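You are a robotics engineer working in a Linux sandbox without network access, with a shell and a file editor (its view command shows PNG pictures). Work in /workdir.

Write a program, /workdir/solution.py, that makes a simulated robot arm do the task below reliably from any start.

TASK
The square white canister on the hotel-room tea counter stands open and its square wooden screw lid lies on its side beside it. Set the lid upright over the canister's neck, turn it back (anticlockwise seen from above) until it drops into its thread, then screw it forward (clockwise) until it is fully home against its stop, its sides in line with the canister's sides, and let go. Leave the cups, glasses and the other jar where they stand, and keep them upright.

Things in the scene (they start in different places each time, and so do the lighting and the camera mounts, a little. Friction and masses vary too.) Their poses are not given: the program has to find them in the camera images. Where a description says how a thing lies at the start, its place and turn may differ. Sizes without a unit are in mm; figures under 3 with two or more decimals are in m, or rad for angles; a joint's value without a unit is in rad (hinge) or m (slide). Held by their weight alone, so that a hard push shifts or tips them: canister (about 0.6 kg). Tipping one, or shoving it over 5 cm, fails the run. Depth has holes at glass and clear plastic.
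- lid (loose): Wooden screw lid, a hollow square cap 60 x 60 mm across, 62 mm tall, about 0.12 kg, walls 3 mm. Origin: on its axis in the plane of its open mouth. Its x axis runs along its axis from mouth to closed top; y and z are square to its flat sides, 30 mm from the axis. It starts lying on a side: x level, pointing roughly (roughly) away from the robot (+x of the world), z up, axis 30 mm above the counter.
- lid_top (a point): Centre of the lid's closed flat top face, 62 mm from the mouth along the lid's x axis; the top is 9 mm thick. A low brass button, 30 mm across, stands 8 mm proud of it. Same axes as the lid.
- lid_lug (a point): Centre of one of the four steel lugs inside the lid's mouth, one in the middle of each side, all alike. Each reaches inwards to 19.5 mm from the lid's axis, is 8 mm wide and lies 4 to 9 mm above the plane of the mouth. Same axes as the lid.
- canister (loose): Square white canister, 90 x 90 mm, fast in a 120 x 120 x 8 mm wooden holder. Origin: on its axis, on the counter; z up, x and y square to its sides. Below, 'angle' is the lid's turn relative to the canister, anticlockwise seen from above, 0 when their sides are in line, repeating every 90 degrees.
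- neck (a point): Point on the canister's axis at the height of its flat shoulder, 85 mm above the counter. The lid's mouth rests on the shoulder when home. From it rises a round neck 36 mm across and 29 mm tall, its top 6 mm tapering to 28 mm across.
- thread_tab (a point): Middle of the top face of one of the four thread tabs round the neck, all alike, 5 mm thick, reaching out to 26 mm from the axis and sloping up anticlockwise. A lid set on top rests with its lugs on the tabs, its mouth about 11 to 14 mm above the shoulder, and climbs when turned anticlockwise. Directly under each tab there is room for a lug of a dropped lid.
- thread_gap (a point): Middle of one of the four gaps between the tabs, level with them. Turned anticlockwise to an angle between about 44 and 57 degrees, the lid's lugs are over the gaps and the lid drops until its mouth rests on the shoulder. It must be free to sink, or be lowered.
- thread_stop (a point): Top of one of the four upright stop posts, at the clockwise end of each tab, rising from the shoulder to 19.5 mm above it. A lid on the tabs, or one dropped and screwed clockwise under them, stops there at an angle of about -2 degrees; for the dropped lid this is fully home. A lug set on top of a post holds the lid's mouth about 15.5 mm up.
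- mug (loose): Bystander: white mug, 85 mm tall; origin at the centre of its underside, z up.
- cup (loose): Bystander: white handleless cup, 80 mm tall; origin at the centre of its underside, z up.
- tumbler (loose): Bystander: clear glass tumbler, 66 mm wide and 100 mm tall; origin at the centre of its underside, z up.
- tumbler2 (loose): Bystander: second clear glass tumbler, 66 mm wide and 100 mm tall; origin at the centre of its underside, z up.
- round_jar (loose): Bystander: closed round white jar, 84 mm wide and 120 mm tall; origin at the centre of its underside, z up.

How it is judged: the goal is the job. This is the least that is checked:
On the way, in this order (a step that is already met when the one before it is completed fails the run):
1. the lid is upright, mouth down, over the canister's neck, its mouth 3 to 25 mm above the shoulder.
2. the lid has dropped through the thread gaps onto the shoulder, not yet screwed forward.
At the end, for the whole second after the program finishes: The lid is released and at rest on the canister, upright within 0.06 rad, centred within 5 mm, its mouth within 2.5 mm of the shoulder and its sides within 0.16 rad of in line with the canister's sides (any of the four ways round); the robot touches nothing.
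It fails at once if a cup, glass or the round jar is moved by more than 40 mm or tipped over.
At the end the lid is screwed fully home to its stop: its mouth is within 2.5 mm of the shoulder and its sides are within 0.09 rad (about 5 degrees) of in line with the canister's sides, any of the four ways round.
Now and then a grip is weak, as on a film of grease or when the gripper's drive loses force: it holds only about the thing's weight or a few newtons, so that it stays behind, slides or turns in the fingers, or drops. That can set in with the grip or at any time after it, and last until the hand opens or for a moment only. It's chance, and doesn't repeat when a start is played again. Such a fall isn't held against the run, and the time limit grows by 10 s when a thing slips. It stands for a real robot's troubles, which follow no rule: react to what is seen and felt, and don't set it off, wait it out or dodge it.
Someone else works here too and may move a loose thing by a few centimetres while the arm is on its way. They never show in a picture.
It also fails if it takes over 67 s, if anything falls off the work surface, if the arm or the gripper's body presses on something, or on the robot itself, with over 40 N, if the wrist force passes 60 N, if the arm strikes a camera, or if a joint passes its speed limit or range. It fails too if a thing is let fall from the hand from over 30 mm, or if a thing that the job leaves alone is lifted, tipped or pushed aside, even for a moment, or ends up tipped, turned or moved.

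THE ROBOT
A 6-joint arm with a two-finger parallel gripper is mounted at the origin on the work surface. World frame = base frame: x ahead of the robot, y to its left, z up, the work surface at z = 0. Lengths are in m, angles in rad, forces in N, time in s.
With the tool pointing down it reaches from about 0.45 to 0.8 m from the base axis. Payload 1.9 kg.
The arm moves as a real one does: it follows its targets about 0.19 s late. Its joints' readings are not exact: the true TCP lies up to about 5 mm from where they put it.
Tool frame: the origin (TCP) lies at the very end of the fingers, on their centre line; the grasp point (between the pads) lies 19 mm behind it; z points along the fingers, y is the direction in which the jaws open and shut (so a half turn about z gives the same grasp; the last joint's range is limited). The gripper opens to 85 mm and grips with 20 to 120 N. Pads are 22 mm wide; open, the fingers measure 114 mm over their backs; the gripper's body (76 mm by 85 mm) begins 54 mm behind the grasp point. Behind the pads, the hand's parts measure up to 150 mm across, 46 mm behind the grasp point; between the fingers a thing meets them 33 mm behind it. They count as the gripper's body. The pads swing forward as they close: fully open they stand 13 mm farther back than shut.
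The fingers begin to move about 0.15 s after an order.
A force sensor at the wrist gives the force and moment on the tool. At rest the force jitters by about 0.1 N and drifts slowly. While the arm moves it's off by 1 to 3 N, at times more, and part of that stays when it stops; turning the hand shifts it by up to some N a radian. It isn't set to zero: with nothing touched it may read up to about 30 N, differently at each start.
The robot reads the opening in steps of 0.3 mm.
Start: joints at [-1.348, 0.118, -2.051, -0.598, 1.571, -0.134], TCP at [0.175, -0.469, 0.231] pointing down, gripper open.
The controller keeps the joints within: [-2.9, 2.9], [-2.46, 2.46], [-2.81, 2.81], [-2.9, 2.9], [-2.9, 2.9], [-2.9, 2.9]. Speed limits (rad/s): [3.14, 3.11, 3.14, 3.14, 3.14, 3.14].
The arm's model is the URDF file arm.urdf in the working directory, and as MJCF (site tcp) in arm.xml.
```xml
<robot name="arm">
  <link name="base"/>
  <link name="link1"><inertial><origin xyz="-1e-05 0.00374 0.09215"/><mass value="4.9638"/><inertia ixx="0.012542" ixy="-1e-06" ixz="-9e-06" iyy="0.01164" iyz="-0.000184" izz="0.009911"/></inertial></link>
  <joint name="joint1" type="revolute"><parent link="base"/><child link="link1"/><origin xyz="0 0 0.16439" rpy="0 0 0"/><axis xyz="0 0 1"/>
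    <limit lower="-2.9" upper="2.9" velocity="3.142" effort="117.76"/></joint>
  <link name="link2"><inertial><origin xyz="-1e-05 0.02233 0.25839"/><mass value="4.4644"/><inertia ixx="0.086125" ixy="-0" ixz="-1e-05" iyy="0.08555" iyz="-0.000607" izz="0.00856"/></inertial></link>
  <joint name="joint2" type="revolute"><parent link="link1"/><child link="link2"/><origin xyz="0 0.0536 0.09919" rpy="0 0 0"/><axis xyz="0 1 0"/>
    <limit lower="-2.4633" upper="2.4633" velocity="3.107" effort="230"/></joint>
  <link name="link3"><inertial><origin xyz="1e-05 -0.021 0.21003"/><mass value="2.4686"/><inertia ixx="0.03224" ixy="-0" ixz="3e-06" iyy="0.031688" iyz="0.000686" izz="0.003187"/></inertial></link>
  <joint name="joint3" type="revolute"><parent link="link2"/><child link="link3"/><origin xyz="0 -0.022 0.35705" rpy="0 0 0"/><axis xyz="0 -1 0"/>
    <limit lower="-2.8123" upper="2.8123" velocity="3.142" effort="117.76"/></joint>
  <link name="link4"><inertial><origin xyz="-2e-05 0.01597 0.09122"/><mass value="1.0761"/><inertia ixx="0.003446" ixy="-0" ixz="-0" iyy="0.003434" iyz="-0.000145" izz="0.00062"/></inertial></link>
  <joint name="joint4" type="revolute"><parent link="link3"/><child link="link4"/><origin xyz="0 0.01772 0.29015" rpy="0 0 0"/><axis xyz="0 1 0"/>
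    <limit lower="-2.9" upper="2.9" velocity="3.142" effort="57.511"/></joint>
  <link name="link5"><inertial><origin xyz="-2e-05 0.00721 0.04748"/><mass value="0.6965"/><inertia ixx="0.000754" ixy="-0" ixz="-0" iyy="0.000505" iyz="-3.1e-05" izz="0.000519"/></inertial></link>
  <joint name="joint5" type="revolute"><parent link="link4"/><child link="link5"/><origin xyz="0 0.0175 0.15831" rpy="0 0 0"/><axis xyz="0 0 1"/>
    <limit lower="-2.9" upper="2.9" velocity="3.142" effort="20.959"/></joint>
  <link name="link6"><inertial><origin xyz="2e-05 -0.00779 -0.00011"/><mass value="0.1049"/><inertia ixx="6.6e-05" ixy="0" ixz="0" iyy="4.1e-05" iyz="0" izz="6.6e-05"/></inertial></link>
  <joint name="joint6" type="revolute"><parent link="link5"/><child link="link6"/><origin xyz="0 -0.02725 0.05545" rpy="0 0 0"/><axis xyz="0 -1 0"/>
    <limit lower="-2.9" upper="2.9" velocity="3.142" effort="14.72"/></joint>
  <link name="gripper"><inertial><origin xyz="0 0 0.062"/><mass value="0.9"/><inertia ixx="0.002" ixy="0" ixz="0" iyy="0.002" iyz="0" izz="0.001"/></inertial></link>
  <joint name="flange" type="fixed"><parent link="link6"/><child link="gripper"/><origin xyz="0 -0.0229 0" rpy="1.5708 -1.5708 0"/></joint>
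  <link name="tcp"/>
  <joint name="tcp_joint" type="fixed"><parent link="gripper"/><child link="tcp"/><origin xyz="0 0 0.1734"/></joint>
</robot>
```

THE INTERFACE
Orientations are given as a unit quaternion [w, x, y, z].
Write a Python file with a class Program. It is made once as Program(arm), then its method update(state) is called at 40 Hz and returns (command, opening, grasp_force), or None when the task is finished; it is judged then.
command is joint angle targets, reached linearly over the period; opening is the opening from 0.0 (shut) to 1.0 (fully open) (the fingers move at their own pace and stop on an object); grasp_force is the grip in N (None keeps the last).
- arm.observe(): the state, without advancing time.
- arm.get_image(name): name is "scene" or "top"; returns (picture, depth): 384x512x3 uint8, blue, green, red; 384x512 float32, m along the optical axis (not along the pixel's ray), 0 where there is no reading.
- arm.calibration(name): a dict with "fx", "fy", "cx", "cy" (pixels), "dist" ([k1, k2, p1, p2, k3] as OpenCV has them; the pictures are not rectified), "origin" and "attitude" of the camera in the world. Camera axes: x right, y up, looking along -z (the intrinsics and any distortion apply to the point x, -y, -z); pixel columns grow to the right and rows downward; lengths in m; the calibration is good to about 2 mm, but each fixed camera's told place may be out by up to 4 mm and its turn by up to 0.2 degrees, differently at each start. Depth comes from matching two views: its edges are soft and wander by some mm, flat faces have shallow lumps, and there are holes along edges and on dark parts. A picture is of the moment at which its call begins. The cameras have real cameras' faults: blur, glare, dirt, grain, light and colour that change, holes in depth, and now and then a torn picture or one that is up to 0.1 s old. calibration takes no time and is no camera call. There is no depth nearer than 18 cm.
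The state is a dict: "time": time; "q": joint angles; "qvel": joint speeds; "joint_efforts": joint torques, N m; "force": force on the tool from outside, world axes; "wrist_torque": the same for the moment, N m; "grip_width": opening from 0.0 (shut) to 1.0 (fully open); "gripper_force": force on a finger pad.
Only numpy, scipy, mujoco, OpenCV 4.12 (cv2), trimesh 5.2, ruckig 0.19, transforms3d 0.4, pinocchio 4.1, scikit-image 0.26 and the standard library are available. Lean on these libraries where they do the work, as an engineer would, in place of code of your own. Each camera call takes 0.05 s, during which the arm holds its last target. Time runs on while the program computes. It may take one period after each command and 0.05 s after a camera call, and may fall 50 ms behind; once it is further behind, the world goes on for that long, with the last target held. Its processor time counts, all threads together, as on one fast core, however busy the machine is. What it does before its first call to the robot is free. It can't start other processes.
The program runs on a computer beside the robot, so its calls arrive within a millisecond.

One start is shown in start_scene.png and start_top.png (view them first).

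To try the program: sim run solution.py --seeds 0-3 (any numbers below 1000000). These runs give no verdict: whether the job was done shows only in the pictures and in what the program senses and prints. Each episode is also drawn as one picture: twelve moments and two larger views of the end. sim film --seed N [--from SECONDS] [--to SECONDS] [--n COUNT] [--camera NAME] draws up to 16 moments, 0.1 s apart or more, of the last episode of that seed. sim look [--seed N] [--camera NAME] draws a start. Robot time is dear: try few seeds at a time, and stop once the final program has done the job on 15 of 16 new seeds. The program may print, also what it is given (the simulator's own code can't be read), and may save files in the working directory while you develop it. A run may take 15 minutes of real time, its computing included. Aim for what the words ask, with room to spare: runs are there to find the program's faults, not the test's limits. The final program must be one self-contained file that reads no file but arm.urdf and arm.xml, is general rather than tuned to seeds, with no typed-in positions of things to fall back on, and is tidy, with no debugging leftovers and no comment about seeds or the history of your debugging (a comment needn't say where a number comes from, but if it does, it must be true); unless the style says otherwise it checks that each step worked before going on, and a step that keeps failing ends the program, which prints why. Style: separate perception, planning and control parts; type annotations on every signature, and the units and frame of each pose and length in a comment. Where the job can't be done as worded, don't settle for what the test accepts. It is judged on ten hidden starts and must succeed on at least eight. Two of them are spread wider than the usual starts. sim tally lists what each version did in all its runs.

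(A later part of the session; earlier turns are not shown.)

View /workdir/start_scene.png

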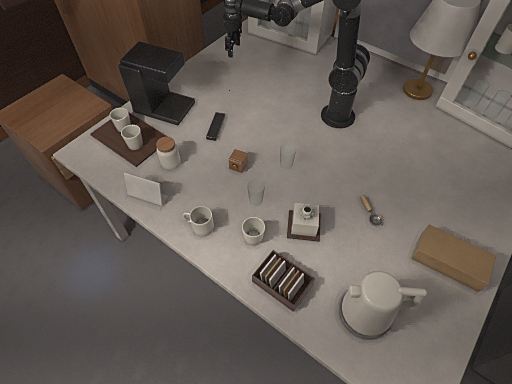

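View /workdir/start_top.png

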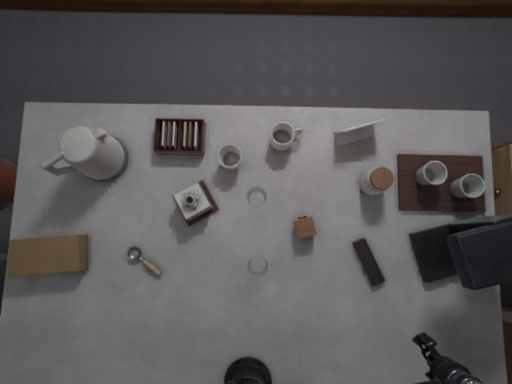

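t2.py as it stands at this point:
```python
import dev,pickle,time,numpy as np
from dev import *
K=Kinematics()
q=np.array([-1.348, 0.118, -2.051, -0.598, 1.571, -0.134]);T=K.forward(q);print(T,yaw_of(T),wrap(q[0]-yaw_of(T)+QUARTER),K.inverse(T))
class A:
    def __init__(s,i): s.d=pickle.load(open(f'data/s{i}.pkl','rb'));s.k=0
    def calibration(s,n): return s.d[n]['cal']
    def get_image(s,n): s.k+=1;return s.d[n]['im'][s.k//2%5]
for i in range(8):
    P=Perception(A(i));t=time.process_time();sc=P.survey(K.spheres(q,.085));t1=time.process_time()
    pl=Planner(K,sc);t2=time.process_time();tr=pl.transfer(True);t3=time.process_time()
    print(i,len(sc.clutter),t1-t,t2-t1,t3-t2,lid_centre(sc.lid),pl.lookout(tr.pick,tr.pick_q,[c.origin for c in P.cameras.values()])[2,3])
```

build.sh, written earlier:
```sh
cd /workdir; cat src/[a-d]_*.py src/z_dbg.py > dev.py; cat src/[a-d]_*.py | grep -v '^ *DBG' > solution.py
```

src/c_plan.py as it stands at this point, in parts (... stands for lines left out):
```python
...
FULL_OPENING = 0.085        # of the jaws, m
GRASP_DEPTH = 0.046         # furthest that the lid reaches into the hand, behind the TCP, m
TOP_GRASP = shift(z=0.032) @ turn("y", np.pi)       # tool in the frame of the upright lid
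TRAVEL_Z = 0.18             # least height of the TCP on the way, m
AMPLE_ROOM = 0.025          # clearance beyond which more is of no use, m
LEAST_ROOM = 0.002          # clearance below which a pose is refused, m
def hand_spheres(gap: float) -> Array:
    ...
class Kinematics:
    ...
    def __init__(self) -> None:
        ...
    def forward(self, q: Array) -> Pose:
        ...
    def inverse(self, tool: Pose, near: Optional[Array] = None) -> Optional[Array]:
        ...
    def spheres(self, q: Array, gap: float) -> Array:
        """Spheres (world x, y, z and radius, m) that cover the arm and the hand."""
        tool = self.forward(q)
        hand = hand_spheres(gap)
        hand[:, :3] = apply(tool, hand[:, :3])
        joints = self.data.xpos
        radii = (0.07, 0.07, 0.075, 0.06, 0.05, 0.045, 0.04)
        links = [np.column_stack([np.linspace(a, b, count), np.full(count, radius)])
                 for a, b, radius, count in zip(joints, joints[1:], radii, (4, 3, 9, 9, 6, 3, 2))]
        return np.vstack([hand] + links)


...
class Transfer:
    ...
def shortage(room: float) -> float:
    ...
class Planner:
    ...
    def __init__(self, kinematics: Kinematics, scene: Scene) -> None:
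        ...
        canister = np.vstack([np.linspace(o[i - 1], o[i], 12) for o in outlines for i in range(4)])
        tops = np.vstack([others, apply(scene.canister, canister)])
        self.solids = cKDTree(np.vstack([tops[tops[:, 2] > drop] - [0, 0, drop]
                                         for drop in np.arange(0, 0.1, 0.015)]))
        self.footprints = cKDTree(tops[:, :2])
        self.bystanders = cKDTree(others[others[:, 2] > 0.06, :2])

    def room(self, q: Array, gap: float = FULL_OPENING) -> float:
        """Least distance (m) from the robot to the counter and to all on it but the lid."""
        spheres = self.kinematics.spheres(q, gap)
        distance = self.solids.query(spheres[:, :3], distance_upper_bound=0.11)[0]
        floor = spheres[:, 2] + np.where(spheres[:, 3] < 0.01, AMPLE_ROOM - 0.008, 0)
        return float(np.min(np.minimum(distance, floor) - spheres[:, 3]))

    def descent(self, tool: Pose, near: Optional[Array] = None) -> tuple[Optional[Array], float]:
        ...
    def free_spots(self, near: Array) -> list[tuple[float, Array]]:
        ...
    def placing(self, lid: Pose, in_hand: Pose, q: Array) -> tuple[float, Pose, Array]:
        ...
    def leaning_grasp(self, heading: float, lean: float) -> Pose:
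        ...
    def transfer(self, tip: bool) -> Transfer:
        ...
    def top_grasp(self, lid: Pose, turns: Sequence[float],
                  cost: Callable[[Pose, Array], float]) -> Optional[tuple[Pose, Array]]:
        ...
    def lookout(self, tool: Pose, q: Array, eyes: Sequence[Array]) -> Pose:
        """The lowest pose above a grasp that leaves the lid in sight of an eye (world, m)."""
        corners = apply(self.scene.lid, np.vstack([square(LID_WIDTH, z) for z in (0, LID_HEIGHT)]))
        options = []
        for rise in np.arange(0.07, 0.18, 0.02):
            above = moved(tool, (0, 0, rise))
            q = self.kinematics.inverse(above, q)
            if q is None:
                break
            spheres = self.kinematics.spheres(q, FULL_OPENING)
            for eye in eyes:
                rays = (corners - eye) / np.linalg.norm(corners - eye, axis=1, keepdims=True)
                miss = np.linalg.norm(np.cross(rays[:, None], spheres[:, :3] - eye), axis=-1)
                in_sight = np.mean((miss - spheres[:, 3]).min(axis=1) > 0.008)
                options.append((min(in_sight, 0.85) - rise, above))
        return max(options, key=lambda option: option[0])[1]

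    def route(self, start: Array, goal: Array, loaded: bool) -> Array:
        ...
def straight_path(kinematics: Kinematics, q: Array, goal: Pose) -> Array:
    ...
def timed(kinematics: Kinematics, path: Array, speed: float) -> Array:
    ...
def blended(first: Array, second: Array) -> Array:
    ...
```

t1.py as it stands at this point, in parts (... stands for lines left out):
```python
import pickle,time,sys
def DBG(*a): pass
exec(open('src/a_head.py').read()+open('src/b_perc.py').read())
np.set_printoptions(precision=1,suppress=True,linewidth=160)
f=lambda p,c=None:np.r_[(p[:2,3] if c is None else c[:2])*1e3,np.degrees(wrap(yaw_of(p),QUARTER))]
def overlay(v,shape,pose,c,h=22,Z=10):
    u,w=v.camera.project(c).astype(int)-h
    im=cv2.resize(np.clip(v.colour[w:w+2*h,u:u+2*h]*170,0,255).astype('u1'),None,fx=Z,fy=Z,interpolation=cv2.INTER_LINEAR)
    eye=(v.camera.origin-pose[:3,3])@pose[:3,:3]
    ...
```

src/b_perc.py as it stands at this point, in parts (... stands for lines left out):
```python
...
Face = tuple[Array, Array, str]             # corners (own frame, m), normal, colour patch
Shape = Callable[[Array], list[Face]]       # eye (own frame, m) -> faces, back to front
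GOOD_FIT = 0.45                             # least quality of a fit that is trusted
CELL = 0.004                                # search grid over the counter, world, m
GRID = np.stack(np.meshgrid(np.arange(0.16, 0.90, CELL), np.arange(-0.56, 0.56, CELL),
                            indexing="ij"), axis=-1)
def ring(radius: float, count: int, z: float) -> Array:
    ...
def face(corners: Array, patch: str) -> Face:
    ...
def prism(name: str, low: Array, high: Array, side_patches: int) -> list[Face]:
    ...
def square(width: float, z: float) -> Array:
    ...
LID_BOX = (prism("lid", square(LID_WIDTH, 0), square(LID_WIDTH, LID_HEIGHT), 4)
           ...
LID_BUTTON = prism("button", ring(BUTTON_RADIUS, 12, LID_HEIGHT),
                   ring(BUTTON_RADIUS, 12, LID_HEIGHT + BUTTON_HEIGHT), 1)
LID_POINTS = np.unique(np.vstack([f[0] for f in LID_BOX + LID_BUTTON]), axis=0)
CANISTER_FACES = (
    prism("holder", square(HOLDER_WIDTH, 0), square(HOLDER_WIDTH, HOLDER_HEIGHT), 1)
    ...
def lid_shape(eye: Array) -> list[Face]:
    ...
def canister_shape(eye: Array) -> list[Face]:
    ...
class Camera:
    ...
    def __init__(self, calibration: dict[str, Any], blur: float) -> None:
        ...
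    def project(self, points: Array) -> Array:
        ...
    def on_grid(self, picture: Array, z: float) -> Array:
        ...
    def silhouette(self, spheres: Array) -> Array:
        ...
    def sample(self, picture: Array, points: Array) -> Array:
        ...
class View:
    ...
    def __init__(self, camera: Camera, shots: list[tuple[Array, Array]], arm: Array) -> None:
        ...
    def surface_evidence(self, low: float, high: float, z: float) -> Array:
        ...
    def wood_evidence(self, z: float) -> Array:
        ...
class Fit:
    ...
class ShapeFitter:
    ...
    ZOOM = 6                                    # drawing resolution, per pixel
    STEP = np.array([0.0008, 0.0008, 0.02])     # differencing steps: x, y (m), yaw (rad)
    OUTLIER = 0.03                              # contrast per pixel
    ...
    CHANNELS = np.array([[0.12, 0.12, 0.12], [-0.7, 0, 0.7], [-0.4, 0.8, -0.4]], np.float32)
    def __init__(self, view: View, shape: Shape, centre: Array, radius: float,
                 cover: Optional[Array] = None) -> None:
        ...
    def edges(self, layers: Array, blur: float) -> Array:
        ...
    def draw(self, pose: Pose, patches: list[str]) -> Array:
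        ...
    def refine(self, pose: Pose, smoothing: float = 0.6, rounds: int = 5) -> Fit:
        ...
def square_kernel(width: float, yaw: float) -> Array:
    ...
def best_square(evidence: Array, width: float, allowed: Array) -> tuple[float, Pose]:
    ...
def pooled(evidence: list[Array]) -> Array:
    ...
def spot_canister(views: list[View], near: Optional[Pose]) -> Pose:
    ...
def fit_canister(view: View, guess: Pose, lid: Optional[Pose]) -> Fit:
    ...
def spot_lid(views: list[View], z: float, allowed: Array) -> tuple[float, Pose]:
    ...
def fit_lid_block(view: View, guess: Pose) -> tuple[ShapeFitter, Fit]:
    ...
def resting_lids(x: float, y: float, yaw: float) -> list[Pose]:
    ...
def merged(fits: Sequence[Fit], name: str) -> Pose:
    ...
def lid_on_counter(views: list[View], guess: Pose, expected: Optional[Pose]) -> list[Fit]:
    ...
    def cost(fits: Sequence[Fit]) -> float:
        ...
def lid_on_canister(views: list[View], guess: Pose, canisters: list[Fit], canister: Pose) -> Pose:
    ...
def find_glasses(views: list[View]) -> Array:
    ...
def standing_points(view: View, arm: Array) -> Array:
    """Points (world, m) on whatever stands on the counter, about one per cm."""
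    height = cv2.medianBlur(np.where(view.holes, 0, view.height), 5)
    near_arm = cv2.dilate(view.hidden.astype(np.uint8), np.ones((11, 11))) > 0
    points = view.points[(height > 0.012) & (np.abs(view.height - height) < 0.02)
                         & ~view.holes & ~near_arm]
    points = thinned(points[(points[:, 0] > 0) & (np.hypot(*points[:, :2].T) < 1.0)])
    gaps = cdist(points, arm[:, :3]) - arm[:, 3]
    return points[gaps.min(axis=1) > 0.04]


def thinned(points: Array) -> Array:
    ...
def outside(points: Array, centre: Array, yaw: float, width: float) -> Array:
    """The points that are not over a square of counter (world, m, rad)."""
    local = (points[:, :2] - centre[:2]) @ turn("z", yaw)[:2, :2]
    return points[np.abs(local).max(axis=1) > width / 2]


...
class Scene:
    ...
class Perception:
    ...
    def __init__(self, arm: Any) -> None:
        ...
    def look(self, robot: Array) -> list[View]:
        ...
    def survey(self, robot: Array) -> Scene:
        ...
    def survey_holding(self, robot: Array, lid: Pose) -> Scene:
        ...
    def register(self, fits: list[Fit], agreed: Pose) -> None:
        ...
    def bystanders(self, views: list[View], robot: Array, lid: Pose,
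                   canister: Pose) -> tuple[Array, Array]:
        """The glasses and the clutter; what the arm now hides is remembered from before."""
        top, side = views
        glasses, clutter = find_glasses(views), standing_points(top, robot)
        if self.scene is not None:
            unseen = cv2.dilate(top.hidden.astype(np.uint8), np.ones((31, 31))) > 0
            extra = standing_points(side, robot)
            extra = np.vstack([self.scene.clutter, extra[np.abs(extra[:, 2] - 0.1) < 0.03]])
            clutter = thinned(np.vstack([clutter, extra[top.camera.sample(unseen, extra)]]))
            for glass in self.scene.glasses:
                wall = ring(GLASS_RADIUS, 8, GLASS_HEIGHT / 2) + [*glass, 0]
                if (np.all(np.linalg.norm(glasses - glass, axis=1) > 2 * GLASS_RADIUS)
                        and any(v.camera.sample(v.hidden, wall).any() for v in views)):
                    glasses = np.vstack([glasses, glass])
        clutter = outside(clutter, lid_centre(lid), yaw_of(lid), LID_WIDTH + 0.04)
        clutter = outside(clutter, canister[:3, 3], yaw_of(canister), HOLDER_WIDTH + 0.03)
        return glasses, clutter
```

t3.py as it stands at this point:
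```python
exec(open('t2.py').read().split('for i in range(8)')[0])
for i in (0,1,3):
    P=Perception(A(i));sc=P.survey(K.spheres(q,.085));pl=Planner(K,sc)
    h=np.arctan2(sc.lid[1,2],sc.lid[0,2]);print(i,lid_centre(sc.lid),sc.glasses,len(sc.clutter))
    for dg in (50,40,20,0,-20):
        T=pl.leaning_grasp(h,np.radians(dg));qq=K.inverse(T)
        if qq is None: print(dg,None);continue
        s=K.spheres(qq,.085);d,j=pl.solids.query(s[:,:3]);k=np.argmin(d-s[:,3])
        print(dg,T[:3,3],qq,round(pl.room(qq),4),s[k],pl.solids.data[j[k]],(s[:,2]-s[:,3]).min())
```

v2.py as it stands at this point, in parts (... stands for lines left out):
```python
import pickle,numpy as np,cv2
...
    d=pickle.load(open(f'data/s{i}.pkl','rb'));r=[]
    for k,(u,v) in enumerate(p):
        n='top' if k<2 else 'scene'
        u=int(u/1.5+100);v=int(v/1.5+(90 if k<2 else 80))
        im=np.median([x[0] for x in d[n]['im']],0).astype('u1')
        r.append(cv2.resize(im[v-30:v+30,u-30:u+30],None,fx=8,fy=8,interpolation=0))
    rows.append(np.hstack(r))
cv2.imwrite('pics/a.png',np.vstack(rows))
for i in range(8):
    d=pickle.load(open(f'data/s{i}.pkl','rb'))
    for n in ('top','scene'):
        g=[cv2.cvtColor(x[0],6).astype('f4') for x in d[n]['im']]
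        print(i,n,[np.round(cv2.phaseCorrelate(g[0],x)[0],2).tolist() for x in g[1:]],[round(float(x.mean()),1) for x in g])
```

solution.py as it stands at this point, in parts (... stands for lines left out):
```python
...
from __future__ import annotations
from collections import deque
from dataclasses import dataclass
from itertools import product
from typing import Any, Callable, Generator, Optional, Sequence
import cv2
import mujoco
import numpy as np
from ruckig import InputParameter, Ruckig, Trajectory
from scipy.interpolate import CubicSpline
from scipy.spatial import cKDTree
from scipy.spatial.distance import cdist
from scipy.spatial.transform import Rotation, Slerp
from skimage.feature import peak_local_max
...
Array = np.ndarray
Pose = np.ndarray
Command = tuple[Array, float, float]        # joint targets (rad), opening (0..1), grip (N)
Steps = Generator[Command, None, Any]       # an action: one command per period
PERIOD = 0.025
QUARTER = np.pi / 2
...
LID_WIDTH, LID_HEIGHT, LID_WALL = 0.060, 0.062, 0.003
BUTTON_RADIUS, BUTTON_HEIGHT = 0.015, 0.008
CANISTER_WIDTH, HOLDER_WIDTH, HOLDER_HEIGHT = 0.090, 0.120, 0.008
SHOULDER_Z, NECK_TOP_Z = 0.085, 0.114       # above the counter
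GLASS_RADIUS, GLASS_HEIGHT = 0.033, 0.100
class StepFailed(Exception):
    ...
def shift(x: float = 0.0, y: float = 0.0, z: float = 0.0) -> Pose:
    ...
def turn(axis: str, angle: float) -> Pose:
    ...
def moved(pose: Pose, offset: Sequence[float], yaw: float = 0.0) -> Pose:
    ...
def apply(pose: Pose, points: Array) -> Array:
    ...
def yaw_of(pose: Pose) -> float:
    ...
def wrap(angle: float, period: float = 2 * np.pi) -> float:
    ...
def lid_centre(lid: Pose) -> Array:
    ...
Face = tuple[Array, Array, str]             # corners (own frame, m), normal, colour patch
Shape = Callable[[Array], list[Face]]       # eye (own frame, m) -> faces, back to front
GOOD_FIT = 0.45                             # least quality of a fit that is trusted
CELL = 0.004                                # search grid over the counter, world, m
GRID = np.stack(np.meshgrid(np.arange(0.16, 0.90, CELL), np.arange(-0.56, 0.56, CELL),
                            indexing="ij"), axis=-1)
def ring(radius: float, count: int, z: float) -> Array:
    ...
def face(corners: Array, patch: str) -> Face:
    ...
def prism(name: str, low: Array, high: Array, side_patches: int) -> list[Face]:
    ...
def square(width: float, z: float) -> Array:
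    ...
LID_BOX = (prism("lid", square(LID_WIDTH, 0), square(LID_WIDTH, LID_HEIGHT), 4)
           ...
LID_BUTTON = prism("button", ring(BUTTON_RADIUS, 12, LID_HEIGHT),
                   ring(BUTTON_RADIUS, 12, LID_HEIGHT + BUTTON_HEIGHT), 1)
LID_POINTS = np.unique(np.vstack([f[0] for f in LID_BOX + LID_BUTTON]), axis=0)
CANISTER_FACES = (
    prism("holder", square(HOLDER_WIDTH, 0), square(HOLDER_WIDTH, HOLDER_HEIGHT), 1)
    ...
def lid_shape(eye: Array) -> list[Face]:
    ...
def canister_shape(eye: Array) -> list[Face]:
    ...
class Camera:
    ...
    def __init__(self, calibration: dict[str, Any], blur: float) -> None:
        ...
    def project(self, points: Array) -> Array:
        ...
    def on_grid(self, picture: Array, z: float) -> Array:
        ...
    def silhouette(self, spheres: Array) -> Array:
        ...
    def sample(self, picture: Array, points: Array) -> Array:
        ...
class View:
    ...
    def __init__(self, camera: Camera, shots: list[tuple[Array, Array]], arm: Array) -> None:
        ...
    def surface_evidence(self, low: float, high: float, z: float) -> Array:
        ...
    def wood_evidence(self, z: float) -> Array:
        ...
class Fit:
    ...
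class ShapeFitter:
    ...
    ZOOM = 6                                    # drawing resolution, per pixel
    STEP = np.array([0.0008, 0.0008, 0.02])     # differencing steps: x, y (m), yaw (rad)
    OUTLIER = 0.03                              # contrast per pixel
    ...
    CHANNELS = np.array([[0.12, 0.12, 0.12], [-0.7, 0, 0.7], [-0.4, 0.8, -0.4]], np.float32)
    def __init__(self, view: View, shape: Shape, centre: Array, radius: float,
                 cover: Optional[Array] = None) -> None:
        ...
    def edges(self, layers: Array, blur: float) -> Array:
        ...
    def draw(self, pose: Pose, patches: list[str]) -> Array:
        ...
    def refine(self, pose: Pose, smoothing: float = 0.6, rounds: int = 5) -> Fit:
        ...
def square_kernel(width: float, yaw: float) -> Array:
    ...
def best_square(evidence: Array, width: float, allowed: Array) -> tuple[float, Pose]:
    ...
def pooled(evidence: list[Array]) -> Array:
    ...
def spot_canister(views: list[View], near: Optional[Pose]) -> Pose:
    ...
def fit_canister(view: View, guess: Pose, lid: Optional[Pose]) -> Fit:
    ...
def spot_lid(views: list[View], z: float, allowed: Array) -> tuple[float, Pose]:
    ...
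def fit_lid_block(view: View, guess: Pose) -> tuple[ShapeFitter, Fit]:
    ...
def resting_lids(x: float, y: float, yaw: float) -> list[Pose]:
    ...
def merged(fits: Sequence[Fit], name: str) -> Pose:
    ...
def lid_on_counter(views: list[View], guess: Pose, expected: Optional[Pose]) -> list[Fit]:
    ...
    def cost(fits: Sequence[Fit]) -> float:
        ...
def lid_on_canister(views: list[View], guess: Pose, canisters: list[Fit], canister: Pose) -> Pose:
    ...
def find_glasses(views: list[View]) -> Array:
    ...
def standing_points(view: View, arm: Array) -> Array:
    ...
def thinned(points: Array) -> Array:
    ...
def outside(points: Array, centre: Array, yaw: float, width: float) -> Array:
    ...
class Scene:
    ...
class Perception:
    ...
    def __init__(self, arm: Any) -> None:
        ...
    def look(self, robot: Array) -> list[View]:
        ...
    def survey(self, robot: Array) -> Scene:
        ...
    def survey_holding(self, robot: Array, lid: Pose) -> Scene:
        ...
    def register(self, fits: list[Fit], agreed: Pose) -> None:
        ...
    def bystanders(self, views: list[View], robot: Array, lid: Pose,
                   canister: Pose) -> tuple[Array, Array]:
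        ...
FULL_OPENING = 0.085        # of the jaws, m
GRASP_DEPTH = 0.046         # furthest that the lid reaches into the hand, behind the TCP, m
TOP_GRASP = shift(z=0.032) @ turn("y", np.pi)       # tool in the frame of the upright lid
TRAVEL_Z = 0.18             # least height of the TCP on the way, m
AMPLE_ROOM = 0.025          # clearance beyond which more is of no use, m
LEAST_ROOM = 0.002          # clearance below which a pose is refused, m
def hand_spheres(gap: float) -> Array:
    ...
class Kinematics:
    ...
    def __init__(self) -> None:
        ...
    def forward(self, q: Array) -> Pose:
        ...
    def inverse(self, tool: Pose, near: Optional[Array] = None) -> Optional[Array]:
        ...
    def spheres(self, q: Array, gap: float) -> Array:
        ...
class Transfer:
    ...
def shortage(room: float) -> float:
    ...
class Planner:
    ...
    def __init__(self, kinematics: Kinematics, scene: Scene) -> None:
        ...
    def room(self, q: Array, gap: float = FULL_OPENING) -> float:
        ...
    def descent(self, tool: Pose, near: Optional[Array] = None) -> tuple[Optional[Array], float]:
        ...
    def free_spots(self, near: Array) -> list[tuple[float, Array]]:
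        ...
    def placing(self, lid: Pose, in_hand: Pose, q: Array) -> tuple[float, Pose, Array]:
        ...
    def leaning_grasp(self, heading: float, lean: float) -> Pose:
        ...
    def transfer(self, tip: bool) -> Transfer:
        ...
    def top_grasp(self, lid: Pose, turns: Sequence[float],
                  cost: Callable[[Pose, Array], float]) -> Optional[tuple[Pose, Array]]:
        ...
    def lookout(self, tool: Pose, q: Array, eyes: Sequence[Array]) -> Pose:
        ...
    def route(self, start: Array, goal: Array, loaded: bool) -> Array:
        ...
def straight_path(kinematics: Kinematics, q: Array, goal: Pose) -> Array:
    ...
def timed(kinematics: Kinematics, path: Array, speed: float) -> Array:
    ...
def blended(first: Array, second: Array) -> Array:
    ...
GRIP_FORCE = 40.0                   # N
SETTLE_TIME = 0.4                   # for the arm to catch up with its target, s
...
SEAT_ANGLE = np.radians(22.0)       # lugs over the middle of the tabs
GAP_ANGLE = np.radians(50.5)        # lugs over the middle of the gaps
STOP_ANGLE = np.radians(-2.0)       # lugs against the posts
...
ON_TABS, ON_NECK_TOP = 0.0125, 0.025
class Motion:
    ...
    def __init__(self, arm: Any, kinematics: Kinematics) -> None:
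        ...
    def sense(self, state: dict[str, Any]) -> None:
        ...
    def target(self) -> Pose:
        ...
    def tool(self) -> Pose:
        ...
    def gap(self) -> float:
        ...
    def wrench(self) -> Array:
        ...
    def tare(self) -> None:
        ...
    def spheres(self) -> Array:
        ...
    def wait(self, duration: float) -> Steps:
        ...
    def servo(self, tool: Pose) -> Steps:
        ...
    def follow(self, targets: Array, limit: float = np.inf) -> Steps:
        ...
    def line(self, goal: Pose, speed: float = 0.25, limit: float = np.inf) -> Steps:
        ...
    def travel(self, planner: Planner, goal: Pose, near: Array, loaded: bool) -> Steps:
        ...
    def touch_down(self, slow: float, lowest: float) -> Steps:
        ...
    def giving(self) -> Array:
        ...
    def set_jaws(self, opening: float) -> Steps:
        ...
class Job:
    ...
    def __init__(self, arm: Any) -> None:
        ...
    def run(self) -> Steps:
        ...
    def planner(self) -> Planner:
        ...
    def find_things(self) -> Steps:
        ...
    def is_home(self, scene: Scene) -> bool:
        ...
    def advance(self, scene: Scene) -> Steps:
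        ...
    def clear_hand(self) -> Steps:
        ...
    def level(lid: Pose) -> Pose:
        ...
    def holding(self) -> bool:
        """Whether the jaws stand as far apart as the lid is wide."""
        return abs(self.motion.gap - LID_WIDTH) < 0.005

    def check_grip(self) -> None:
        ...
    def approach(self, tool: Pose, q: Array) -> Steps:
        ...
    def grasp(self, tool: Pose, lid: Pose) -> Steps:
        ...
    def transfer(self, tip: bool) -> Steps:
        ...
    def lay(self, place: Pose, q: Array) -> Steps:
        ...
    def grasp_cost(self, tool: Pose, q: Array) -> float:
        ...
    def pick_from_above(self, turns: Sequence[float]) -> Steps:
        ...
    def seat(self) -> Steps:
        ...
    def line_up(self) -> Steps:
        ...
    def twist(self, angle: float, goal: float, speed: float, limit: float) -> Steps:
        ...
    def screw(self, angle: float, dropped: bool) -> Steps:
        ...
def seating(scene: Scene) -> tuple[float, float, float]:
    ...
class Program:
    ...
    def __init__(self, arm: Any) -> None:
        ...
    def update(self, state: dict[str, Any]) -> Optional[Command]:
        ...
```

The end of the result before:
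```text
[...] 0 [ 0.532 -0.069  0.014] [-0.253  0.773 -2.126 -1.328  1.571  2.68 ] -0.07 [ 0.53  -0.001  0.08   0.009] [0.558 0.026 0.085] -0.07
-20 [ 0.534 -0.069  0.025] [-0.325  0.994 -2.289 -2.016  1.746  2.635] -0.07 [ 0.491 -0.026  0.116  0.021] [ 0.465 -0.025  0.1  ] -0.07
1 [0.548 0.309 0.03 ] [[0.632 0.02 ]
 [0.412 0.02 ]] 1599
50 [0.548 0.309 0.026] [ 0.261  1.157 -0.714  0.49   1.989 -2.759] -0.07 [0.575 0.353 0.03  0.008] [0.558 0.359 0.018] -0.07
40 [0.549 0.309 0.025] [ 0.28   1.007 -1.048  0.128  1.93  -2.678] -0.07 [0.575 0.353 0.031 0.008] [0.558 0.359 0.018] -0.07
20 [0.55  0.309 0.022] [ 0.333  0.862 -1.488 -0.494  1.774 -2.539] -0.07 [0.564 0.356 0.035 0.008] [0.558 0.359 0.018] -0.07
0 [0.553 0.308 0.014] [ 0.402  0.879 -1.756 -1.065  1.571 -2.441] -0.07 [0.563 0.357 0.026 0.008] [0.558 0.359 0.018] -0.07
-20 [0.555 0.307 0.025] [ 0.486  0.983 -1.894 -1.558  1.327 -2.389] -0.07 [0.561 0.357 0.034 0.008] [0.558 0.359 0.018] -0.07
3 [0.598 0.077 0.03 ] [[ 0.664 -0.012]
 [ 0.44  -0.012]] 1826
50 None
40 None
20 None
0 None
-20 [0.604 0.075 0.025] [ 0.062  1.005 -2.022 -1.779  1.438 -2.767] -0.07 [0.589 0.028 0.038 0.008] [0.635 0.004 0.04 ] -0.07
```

```bash
cd /workdir; python3 - <<'E'
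s=open('src/c_plan.py').read()
s=s.replace('''        spheres = self.kinematics.spheres(q, gap)
        distance =''','''        spheres = self.kinematics.spheres(q, FULL_OPENING)
        spheres = spheres[np.hypot(*spheres[:, :2].T) > 0.01]       # the base stands on the counter
        distance =''').replace("def room(self, q: Array, gap: float = FULL_OPENING)","def room(self, q: Array)")
s=s.replace('''        floor = spheres[:, 2] + np.where(spheres[:, 3] < 0.01, AMPLE_ROOM - 0.008, 0)
''','''        fingers = spheres[:, 3] < 0.01                              # these are meant to go low
        floor = spheres[:, 2] + fingers * 0.017
''')
open('src/c_plan.py','w').write(s)
s=open('src/b_perc.py').read()
s=s.replace('''    """The points that are not over a square of counter (world, m, rad)."""
    local = (points[:, :2] - centre[:2]) @ turn("z", yaw)[:2, :2]
    return points[np.abs(local).max(axis=1) > width / 2]''','''    """The points that belong neither to a square thing (world, m, rad) nor to its soft edges."""
    local = (points[:, :2] - centre[:2]) @ turn("z", yaw)[:2, :2]
    fringe = np.where(points[:, 2] < 0.04, 0.04, 0.024)
    return points[np.abs(local).max(axis=1) > width / 2 + fringe]''').replace("LID_WIDTH + 0.04)","LID_WIDTH)").replace("HOLDER_WIDTH + 0.03)","CANISTER_WIDTH + 0.01)")
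open('src/b_perc.py','w').write(s)
E
sh build.sh; python3 t2.py
```

```text
[[ 0.349 -0.937  0.     0.175]
 [-0.937 -0.349  0.    -0.468]
 [-0.    -0.    -1.     0.231]
 [ 0.     0.     0.     1.   ]] 1.9275889390008114 -1.7047926122059147 [-1.348  0.118 -2.051 -0.598  1.571 -0.134]
  0.0 transfer 2.940 lean 20.000 70.000 room 0.017 0.025 [ 0.565 -0.153  0.033] [-0.199  0.705 -1.816 -0.627  1.435 -0.385] [-0.754  0.969 -2.011 -1.077  2.771 -1.926]
0 1680 0.6443254470000002 0.0032025229999999016 0.137080415 [ 0.528 -0.07   0.03 ] 0.15162104501655788
  0.0 transfer 0.477 lean 40.000 50.000 room 0.040 0.045 [0.542 0.296 0.032] [ 0.28   1.007 -1.048  0.128  1.93   0.464] [ 0.666  0.949 -1.705 -0.897  0.713  1.815]
1 1596 0.637719581 0.002917182000000018 0.16516510699999998 [0.548 0.309 0.03 ] 0.19516917907068976
  0.0 transfer 0.747 lean 30.000 60.000 room 0.041 0.041 [ 0.537 -0.285  0.032] [-0.633  0.895 -1.287 -0.11   1.728  0.278] [-0.284  0.963 -1.686 -0.756  0.555  1.945]
2 1856 0.6008495119999999 0.0033689930000000423 0.1526397770000001 [ 0.541 -0.27   0.03 ] 0.11392116167511356
  0.0 transfer 3.427 lean 0.000 0.000 room 0.032 0.035 [0.583 0.136 0.014] [ 0.014  0.845 -1.859 -1.134  1.571  0.349] [ 0.117  0.834 -1.895 -1.158  1.571  1.101]
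3 1826 0.6444238360000001 0.0032348720000001663 0.04959699799999928 [0.598 0.077 0.03 ] 0.14400000000000002
  0.0 transfer 0.515 lean 40.000 50.000 room 0.040 0.045 [ 0.563 -0.216  0.032] [-0.434  1.06  -0.883  0.318  1.46  -0.133] [-0.772  0.948 -1.988 -1.309  2.442 -1.645]
4 1694 0.6266381120000002 0.0029664330000001016 0.11419139699999992 [ 0.566 -0.216  0.03 ] 0.13516917907068962
  0.0 transfer 0.496 lean 40.000 50.000 room 0.040 0.045 [0.582 0.215 0.032] [ 0.079  0.884 -1.394 -0.195  2.068  0.702] [ 0.52   0.953 -1.694 -0.891  0.713  1.814]
5 1781 0.6180175759999997 0.003239062000000459 0.164634457 [0.57 0.22 0.03] 0.1951691790706897
  0.0 transfer 0.517 lean 40.000 50.000 room 0.040 0.045 [ 0.503 -0.136  0.032] [-0.346  0.844 -1.346  0.073  1.465 -0.126] [-0.737  0.868 -2.277 -1.44   2.436 -1.746]
6 1780 0.670911576 0.0031065919999999636 0.12917022999999972 [ 0.509 -0.137  0.03 ] 0.15516917907068967
  0.0 transfer 0.531 lean 40.000 50.000 room 0.040 0.045 [0.459 0.265 0.032] [ 0.42   0.843 -1.342  0.083  1.535 -0.043] [ 0.059  0.876 -2.246 -1.426  2.437 -1.734]
7 1797 0.670652434 0.0029593129999998524 0.14913858400000013 [0.454 0.267 0.03 ] 0.17516917907068968
```

```bash
cd /workdir; time sim run dev.py --seeds 1; ls pics data
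```

```text
seed 1: ran (8.83 s, 5.68 s of it while the program computed)
  peaks (forces smoothed over 0.04 s; joint_speed as a share of its limit): {'wrist_N': 0.02, 'joint_speed': 0.0}
  printed:
      0.1 transfer 0.477 lean 40.000 50.000 room 0.040 0.045 [0.542 0.296 0.032] [ 0.28   1.008 -1.046  0.13   1.929  0.462] [ 0.666  0.949 -1.705 -0.897  0.713  1.815]
    0.1 s: there is no clear route for the arm
      0.1 transfer 0.477 lean 40.000 50.000 room 0.040 0.045 [0.542 0.296 0.032] [ 0.28   1.007 -1.048  0.128  1.93   0.464] [ 0.666  0.949 -1.705 -0.897  0.713  1.815]
    0.1 s: there is no clear route for the arm
      0.1 transfer 0.477 lean 40.000 50.000 room 0.040 0.045 [0.542 0.296 0.032] [ 0.28   1.007 -1.047  0.129  1.93   0.464] [ 0.666  0.949 -1.705 -0.897  0.713  1.815]
    0.1 s: there is no clear route for the arm
      0.1 transfer 0.477 lean 40.000 50.000 room 0.040 0.045 [0.542 0.296 0.032] [ 0.28   1.008 -1.046  0.129  1.929  0.463] [ 0.666  0.949 -1.705 -0.897  0.713  1.815]
    0.1 s: there is no clear route for the arm
      0.1 transfer 0.477 lean 40.000 50.000 room 0.040 0.045 [0.542 0.296 0.032] [ 0.28   1.007 -1.048  0.128  1.93   0.464] [ 0.666  0.949 -1.705 -0.897  0.713  1.815]
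    0.1 s: there is no clear route for the arm
      0.1 transfer 0.477 lean 40.000 50.000 room 0.040 0.045 [0.542 0.296 0.032] [ 0.28   1.008 -1.047  0.129  1.93   0.463] [ 0.666  0.949 -1.705 -0.897  0.713  1.815]
    0.1 s: there is no clear route for the arm
    Giving up: the steps keep failing and the lid is not home.
    log 46798
seed 1 drawn, picture: /workdir/pics/film_9_1.png
1 run
data:
r46798.pkl
s0.pkl
s1.pkl
s2.pkl
s3.pkl
s4.pkl
s5.pkl
s6.pkl
s7.pkl

pics:
a.png
b.png
film_9_1.png
look_1.png

real	0m19.964s
user	0m0.019s
sys	0m0.009s
```

```bash
cd /workdir; cat > t3.py <<'E'
exec(open('t2.py').read().split('for i in range(8)')[0])
ims=[]
for i in (1,3):
    a=A(i);P=Perception(a);S=K.spheres(q,.085);sc=P.survey(S);pl=Planner(K,sc);tr=pl.transfer(True)
    g=K.inverse(moved(tr.pick,(0,0,.16)),tr.pick_q)
    for sh in np.linspace(0,1,9):
        qq=q+sh*(g-q);s=K.spheres(qq,.085);d,j=pl.solids.query(s[:,:3]);k=np.argmin(d-s[:,3])
        print(K.forward(qq)[:3,3],round(pl.room(qq),4),s[k],pl.solids.data[j[k]])
    r=[]
    for v in P.look(S):
        im=np.clip(v.colour*170,0,255).astype('u1');im=cv2.resize(im,None,fx=2,fy=2)
        cs,_=cv2.findContours(cv2.resize(v.hidden.astype('u1'),None,fx=2,fy=2),1,1);cv2.drawContours(im,cs,-1,(0,255,0))
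        for u in v.camera.project(sc.clutter): cv2.circle(im,tuple((u*2).astype(int).tolist()),1,(0,0,255))
        r.append(im)
    ims.append(np.hstack(r))
cv2.imwrite('pics/a.png',np.vstack(ims))
E
python3 t3.py
```

View /workdir/pics/a.png

```text
[[ 0.349 -0.937  0.     0.175]
 [-0.937 -0.349  0.    -0.468]
 [-0.    -0.    -1.     0.231]
 [ 0.     0.     0.     1.   ]] 1.9275889390008114 -1.7047926122059147 [-1.348  0.118 -2.051 -0.598  1.571 -0.134]
  0.0 transfer 0.477 lean 40.000 50.000 room 0.040 0.045 [0.542 0.296 0.032] [ 0.28   1.007 -1.048  0.128  1.93   0.464] [ 0.666  0.949 -1.705 -0.897  0.713  1.815]
[ 0.175 -0.468  0.231] -0.034 [ 0.175 -0.469  0.427  0.045] [ 0.175 -0.479  0.43 ]
[ 0.285 -0.442  0.227] 0.0457 [ 0.26  -0.412  0.454  0.05 ] [ 0.188 -0.474  0.447]
[ 0.39  -0.387  0.222] 0.144 [ 0.392 -0.406  0.328  0.045] [ 0.423 -0.575  0.273]
[ 0.481 -0.306  0.216] 0.144 [ 0.516 -0.274  0.235  0.008] [ 0.557 -0.199  0.114]
[ 0.552 -0.203  0.211] 0.144 [ 0.591 -0.173  0.226  0.008] [ 0.588 -0.174  0.114]
[ 0.598 -0.082  0.205] 0.0879 [ 0.575 -0.128  0.208  0.008] [ 0.563 -0.143  0.114]
[0.613 0.049 0.198] 0.094 [0.597 0.001 0.202 0.008] [0.603 0.004 0.1  ]
[0.597 0.182 0.192] 0.144 [0.587 0.132 0.196 0.008] [0.622 0.052 0.1  ]
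[0.549 0.309 0.185] 0.144 [0.618 0.357 0.228 0.009] [0.664 0.484 0.196]
  0.0 transfer 3.427 lean 0.000 0.000 room 0.032 0.035 [0.583 0.136 0.014] [ 0.014  0.845 -1.859 -1.134  1.571  0.349] [ 0.117  0.834 -1.895 -1.158  1.571  1.101]
[ 0.175 -0.468  0.231] -0.0265 [ 0.175 -0.469  0.427  0.045] [ 0.191 -0.477  0.427]
[ 0.257 -0.445  0.226] 0.0278 [ 0.257 -0.445  0.423  0.045] [ 0.191 -0.477  0.427]
[ 0.336 -0.407  0.221] 0.144 [ 0.307 -0.36   0.445  0.05 ] [ 0.191 -0.477  0.442]
[ 0.41  -0.355  0.215] 0.144 [ 0.445 -0.319  0.227  0.008] [ 0.437 -0.243  0.114]
[ 0.475 -0.289  0.208] 0.144 [ 0.506 -0.25   0.22   0.008] [ 0.466 -0.239  0.114]
[ 0.529 -0.21   0.2  ] 0.0947 [ 0.494 -0.246  0.212  0.008] [ 0.466 -0.239  0.114]
[ 0.569 -0.122  0.192] 0.144 [ 0.599 -0.083  0.204  0.008] [ 0.643 -0.038  0.1  ]
[ 0.594 -0.026  0.183] 0.0895 [0.62  0.017 0.195 0.008] [0.635 0.004 0.1  ]
[0.603 0.075 0.174] 0.0913 [0.591 0.027 0.186 0.008] [0.635 0.004 0.1  ]
```

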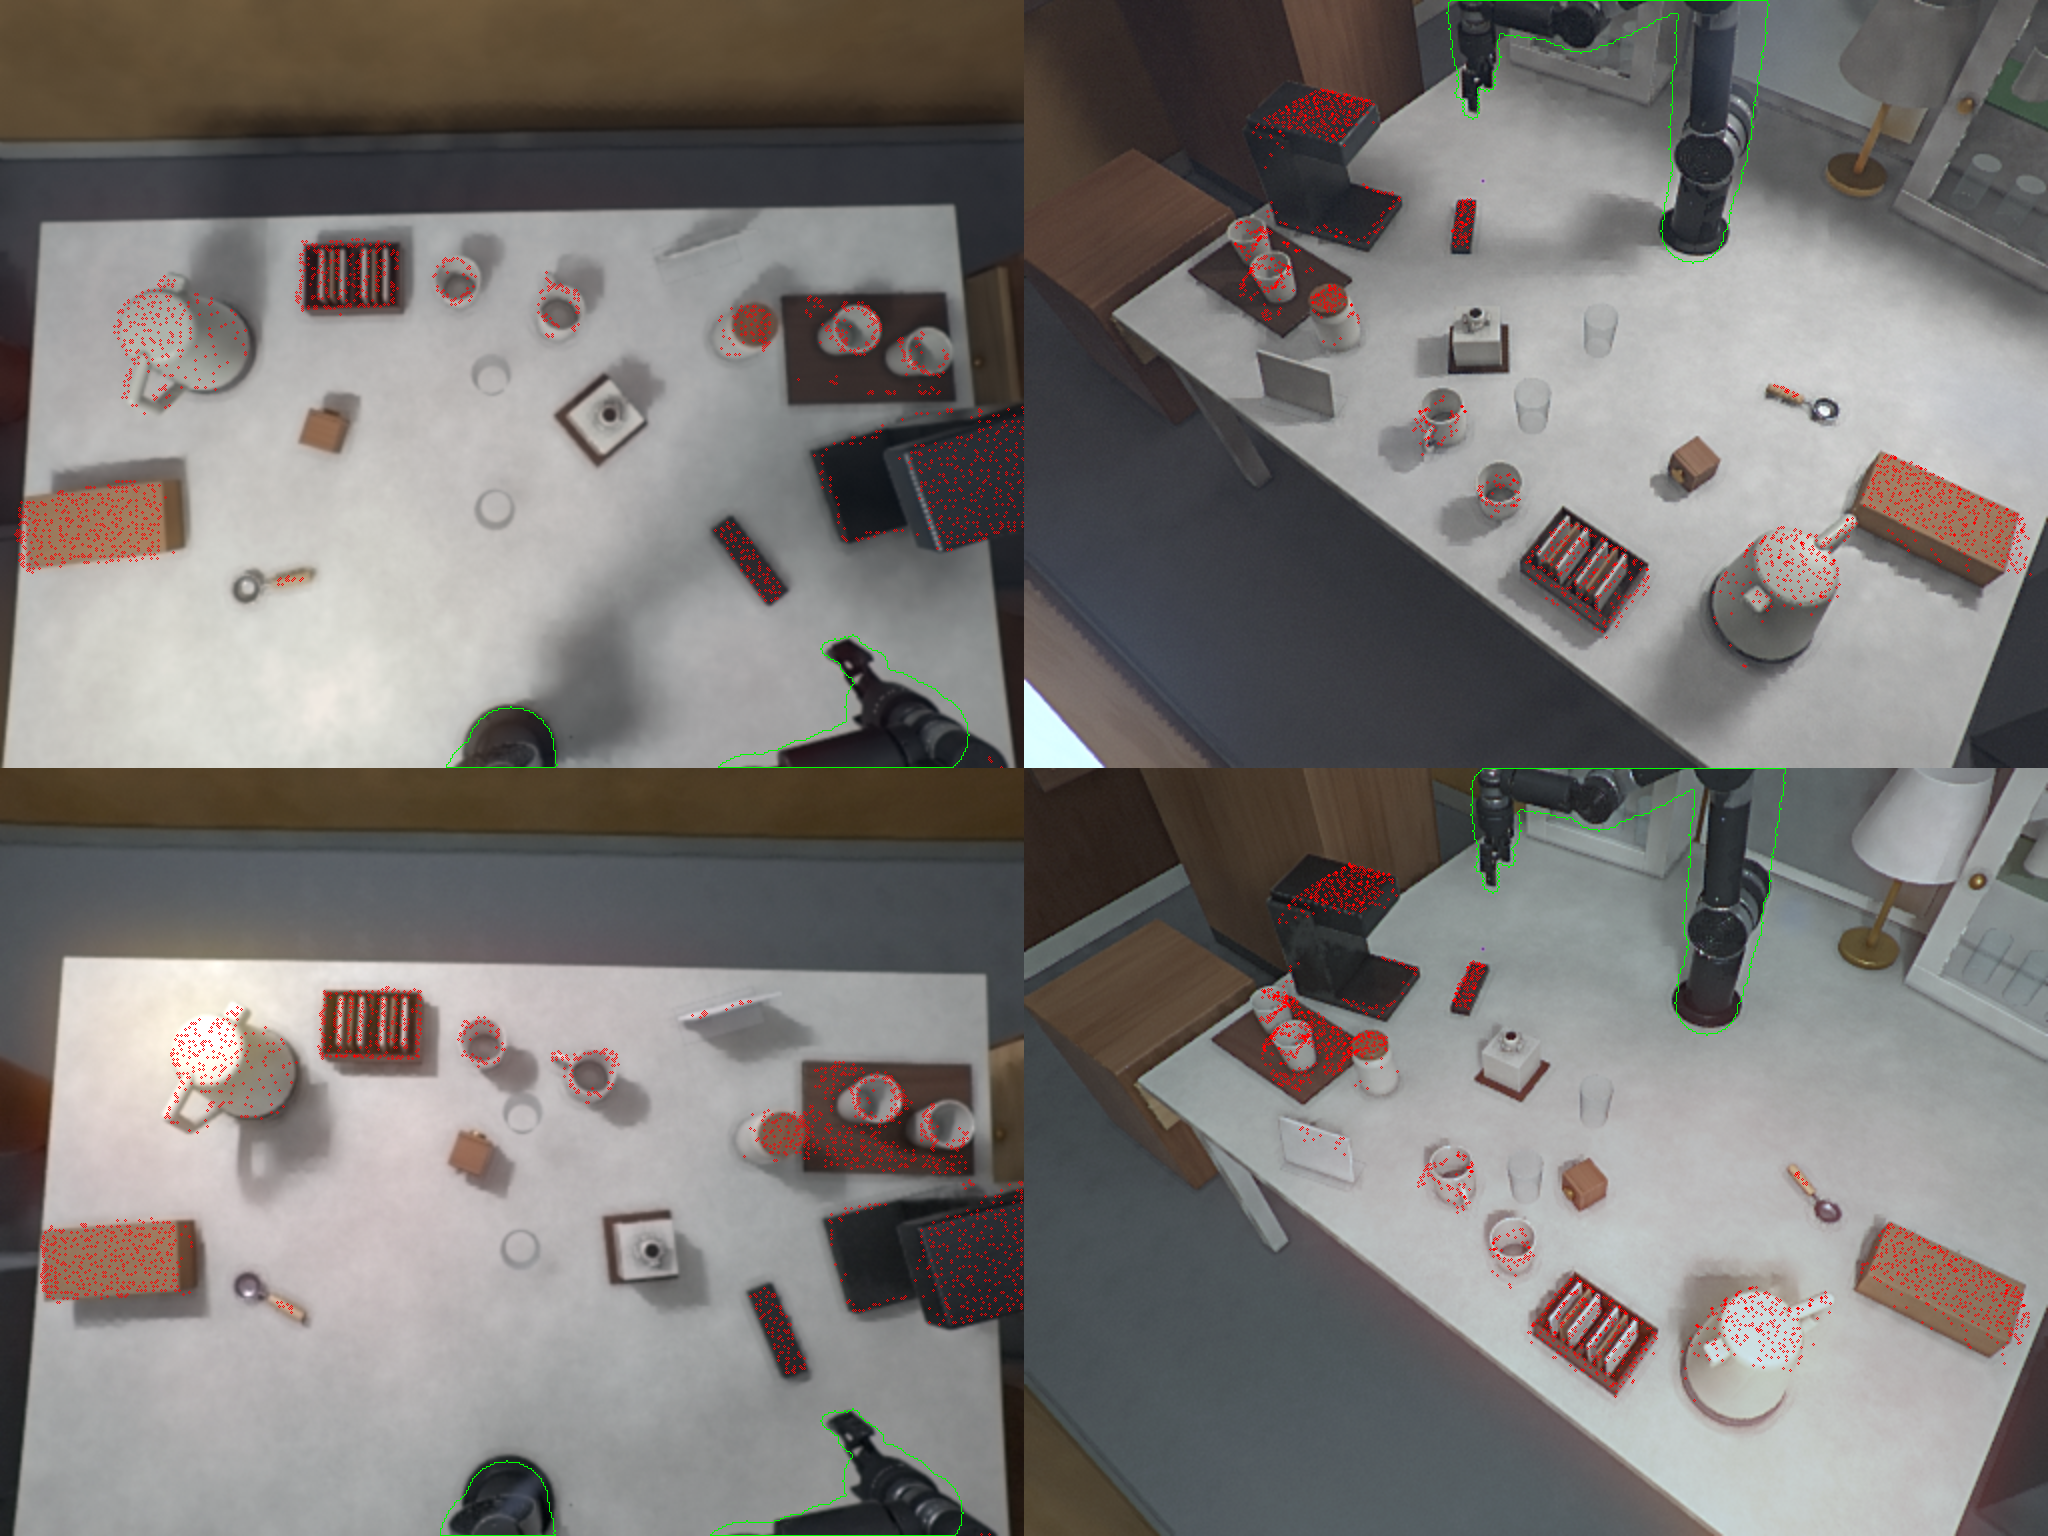

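```bash
cd /workdir; python3 - <<'E'
s=open('src/c_plan.py').read()
s=s.replace('''        return np.vstack([hand] + links)
''','''        # The motor housings stick out along the y axes of links 2, 3, 4 and 6.
        housings = [[*(joints[link] + reach * self.data.xmat[link, 1::3]), radius]
                    for link, radius, reaches in ((2, 0.065, (-0.12, 0.06)), (3, 0.06, (-0.08, 0.08)),
                                                  (4, 0.05, (-0.08, -0.04, 0.05)),
                                                  (6, 0.045, (0.03, 0.06, 0.09)))
                    for reach in reaches]
        return np.vstack([hand, *links, housings])
''')
open('src/c_plan.py','w').write(s)
s=open('src/b_perc.py').read()
s=s.replace('''    points = view.points[(height > 0.012) & (np.abs(view.height - height) < 0.02)
                         & ~view.holes & ~near_arm]''','''    points = view.points[(height > 0.012) & (height < 0.33) & ~view.holes & ~near_arm
                         & (np.abs(view.height - height) < 0.02)]''')
open('src/b_perc.py','w').write(s)
E
sh build.sh; sim run dev.py --seeds 1
```

```text
seed 1: stopped at 66.01 s: the program stopped with an error, or used up its computing time (66.01 s, 7.76 s of it while the program computed)
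  peaks (forces smoothed over 0.04 s; joint_speed as a share of its limit): {'wrist_N': 12.98, 'joint_speed': 0.51}
  printed:
    Traceback (most recent call last):
      File "/workdir/dev.py", line 1351, in update
        if c is None or (st['time'] > 66 and not s.saved): s.save(); s.saved = True
                                                           ~~~~~~^^
      File "/workdir/dev.py", line 1346, in save
        pickle.dump(_L, open('data/r%s.pkl' % k, 'wb')); print('log', k)
        ~~~~~~~~~~~^^^^^^^^^^^^^^^^^^^^^^^^^^^^^^^^^^^^
    OSError: [Errno 27] File too large
      0.1 transfer 0.477 lean 40.000 50.000 room 0.040 0.045 [0.542 0.296 0.032] [ 0.28   1.008 -1.046  0.13   1.929  0.462] [ 0.666  0.949 -1.705 -0.897  0.713  1.815]
      4.2 approach 0.195 [-0.431  0.552  0.   ] 0.040 0.040
     12.8 laid True 1.602
     14.6 put error [ 2.062 -0.468  0.   ]
     18.1 approach 0.102 [-0.175  0.138  0.   ] 0.053 0.053
     23.4 line up [ 4.034 -0.483 -0.   ] -0.337 bias [3.07 0.3  0.  ] yaw err -1.586
     28.1 seated True 14.142 [-1.999  0.91   6.22   0.19   0.476 -0.001]
     32.1 drop 50.500 13.492 [-1.482  2.423  8.064  0.007  0.396 -0.007]
     35.8 stop False -7.157 [-1.071 -1.848  0.743  0.001 -0.021  0.057]
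    36.0 s: no stop was felt
     37.7 seating 0.956 -1.911 -2.050
     40.5 approach 0.185 [ 0.029  0.478 -0.691] 0.023 0.023
     44.0 stop True -6.871 [-0.099  0.07  11.404  0.111  0.035  0.16 ]
     45.8 seating 17.270 1.788 -1.597
     45.8 transfer 3.932 lean 0.000 0.000 room 0.020 0.043 [ 0.42  -0.24   0.024] [-0.389  0.547 -1.964 -0.94   1.571  0.676] [-0.658  0.704 -2.319 -1.453  1.571  1.082]
     48.8 approach 0.201 [  5.412 -16.352  -3.122] 0.020 0.020
     48.8 transfer 3.690 lean 0.000 0.000 room 0.022 0.045 [ 0.46  -0.3    0.024] [-0.411  0.572 -1.929 -0.93   1.571  0.65 ] [-0.7    0.752 -2.083 -1.265  1.571  1.099]
     50.5 approach 0.198 [ 5.299 17.256 15.43 ] 0.021 0.022
     50.5 transfer 4.134 lean 0.000 0.000 room 0.019 0.045 [ 0.46  -0.3    0.024] [-0.381  0.536 -1.916 -0.881  1.571  0.679] [-0.7    0.752 -2.083 -1.265  1.571  1.099]
     52.3 approach 0.213 [ -5.166 -16.74  -15.237] 0.019 0.019
    52.3 s: things keep moving
     52.3 seating 0.536 -1.550 -1.136
     55.6 approach 0.185 [ 0.145  0.442 -1.529] 0.024 0.024
     59.1 stop False -7.157 [-0.157 -0.105  8.666  0.114  0.056  0.134]
    59.3 s: no stop was felt
     61.0 seating 0.791 -2.838 -1.790
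     62.6 approach 0.184 [0.133 0.042 0.06 ] 0.023 0.023
seed 1 drawn, picture: /workdir/pics/film_10_1.png
1 run
```

View /workdir/pics/film_10_1.png

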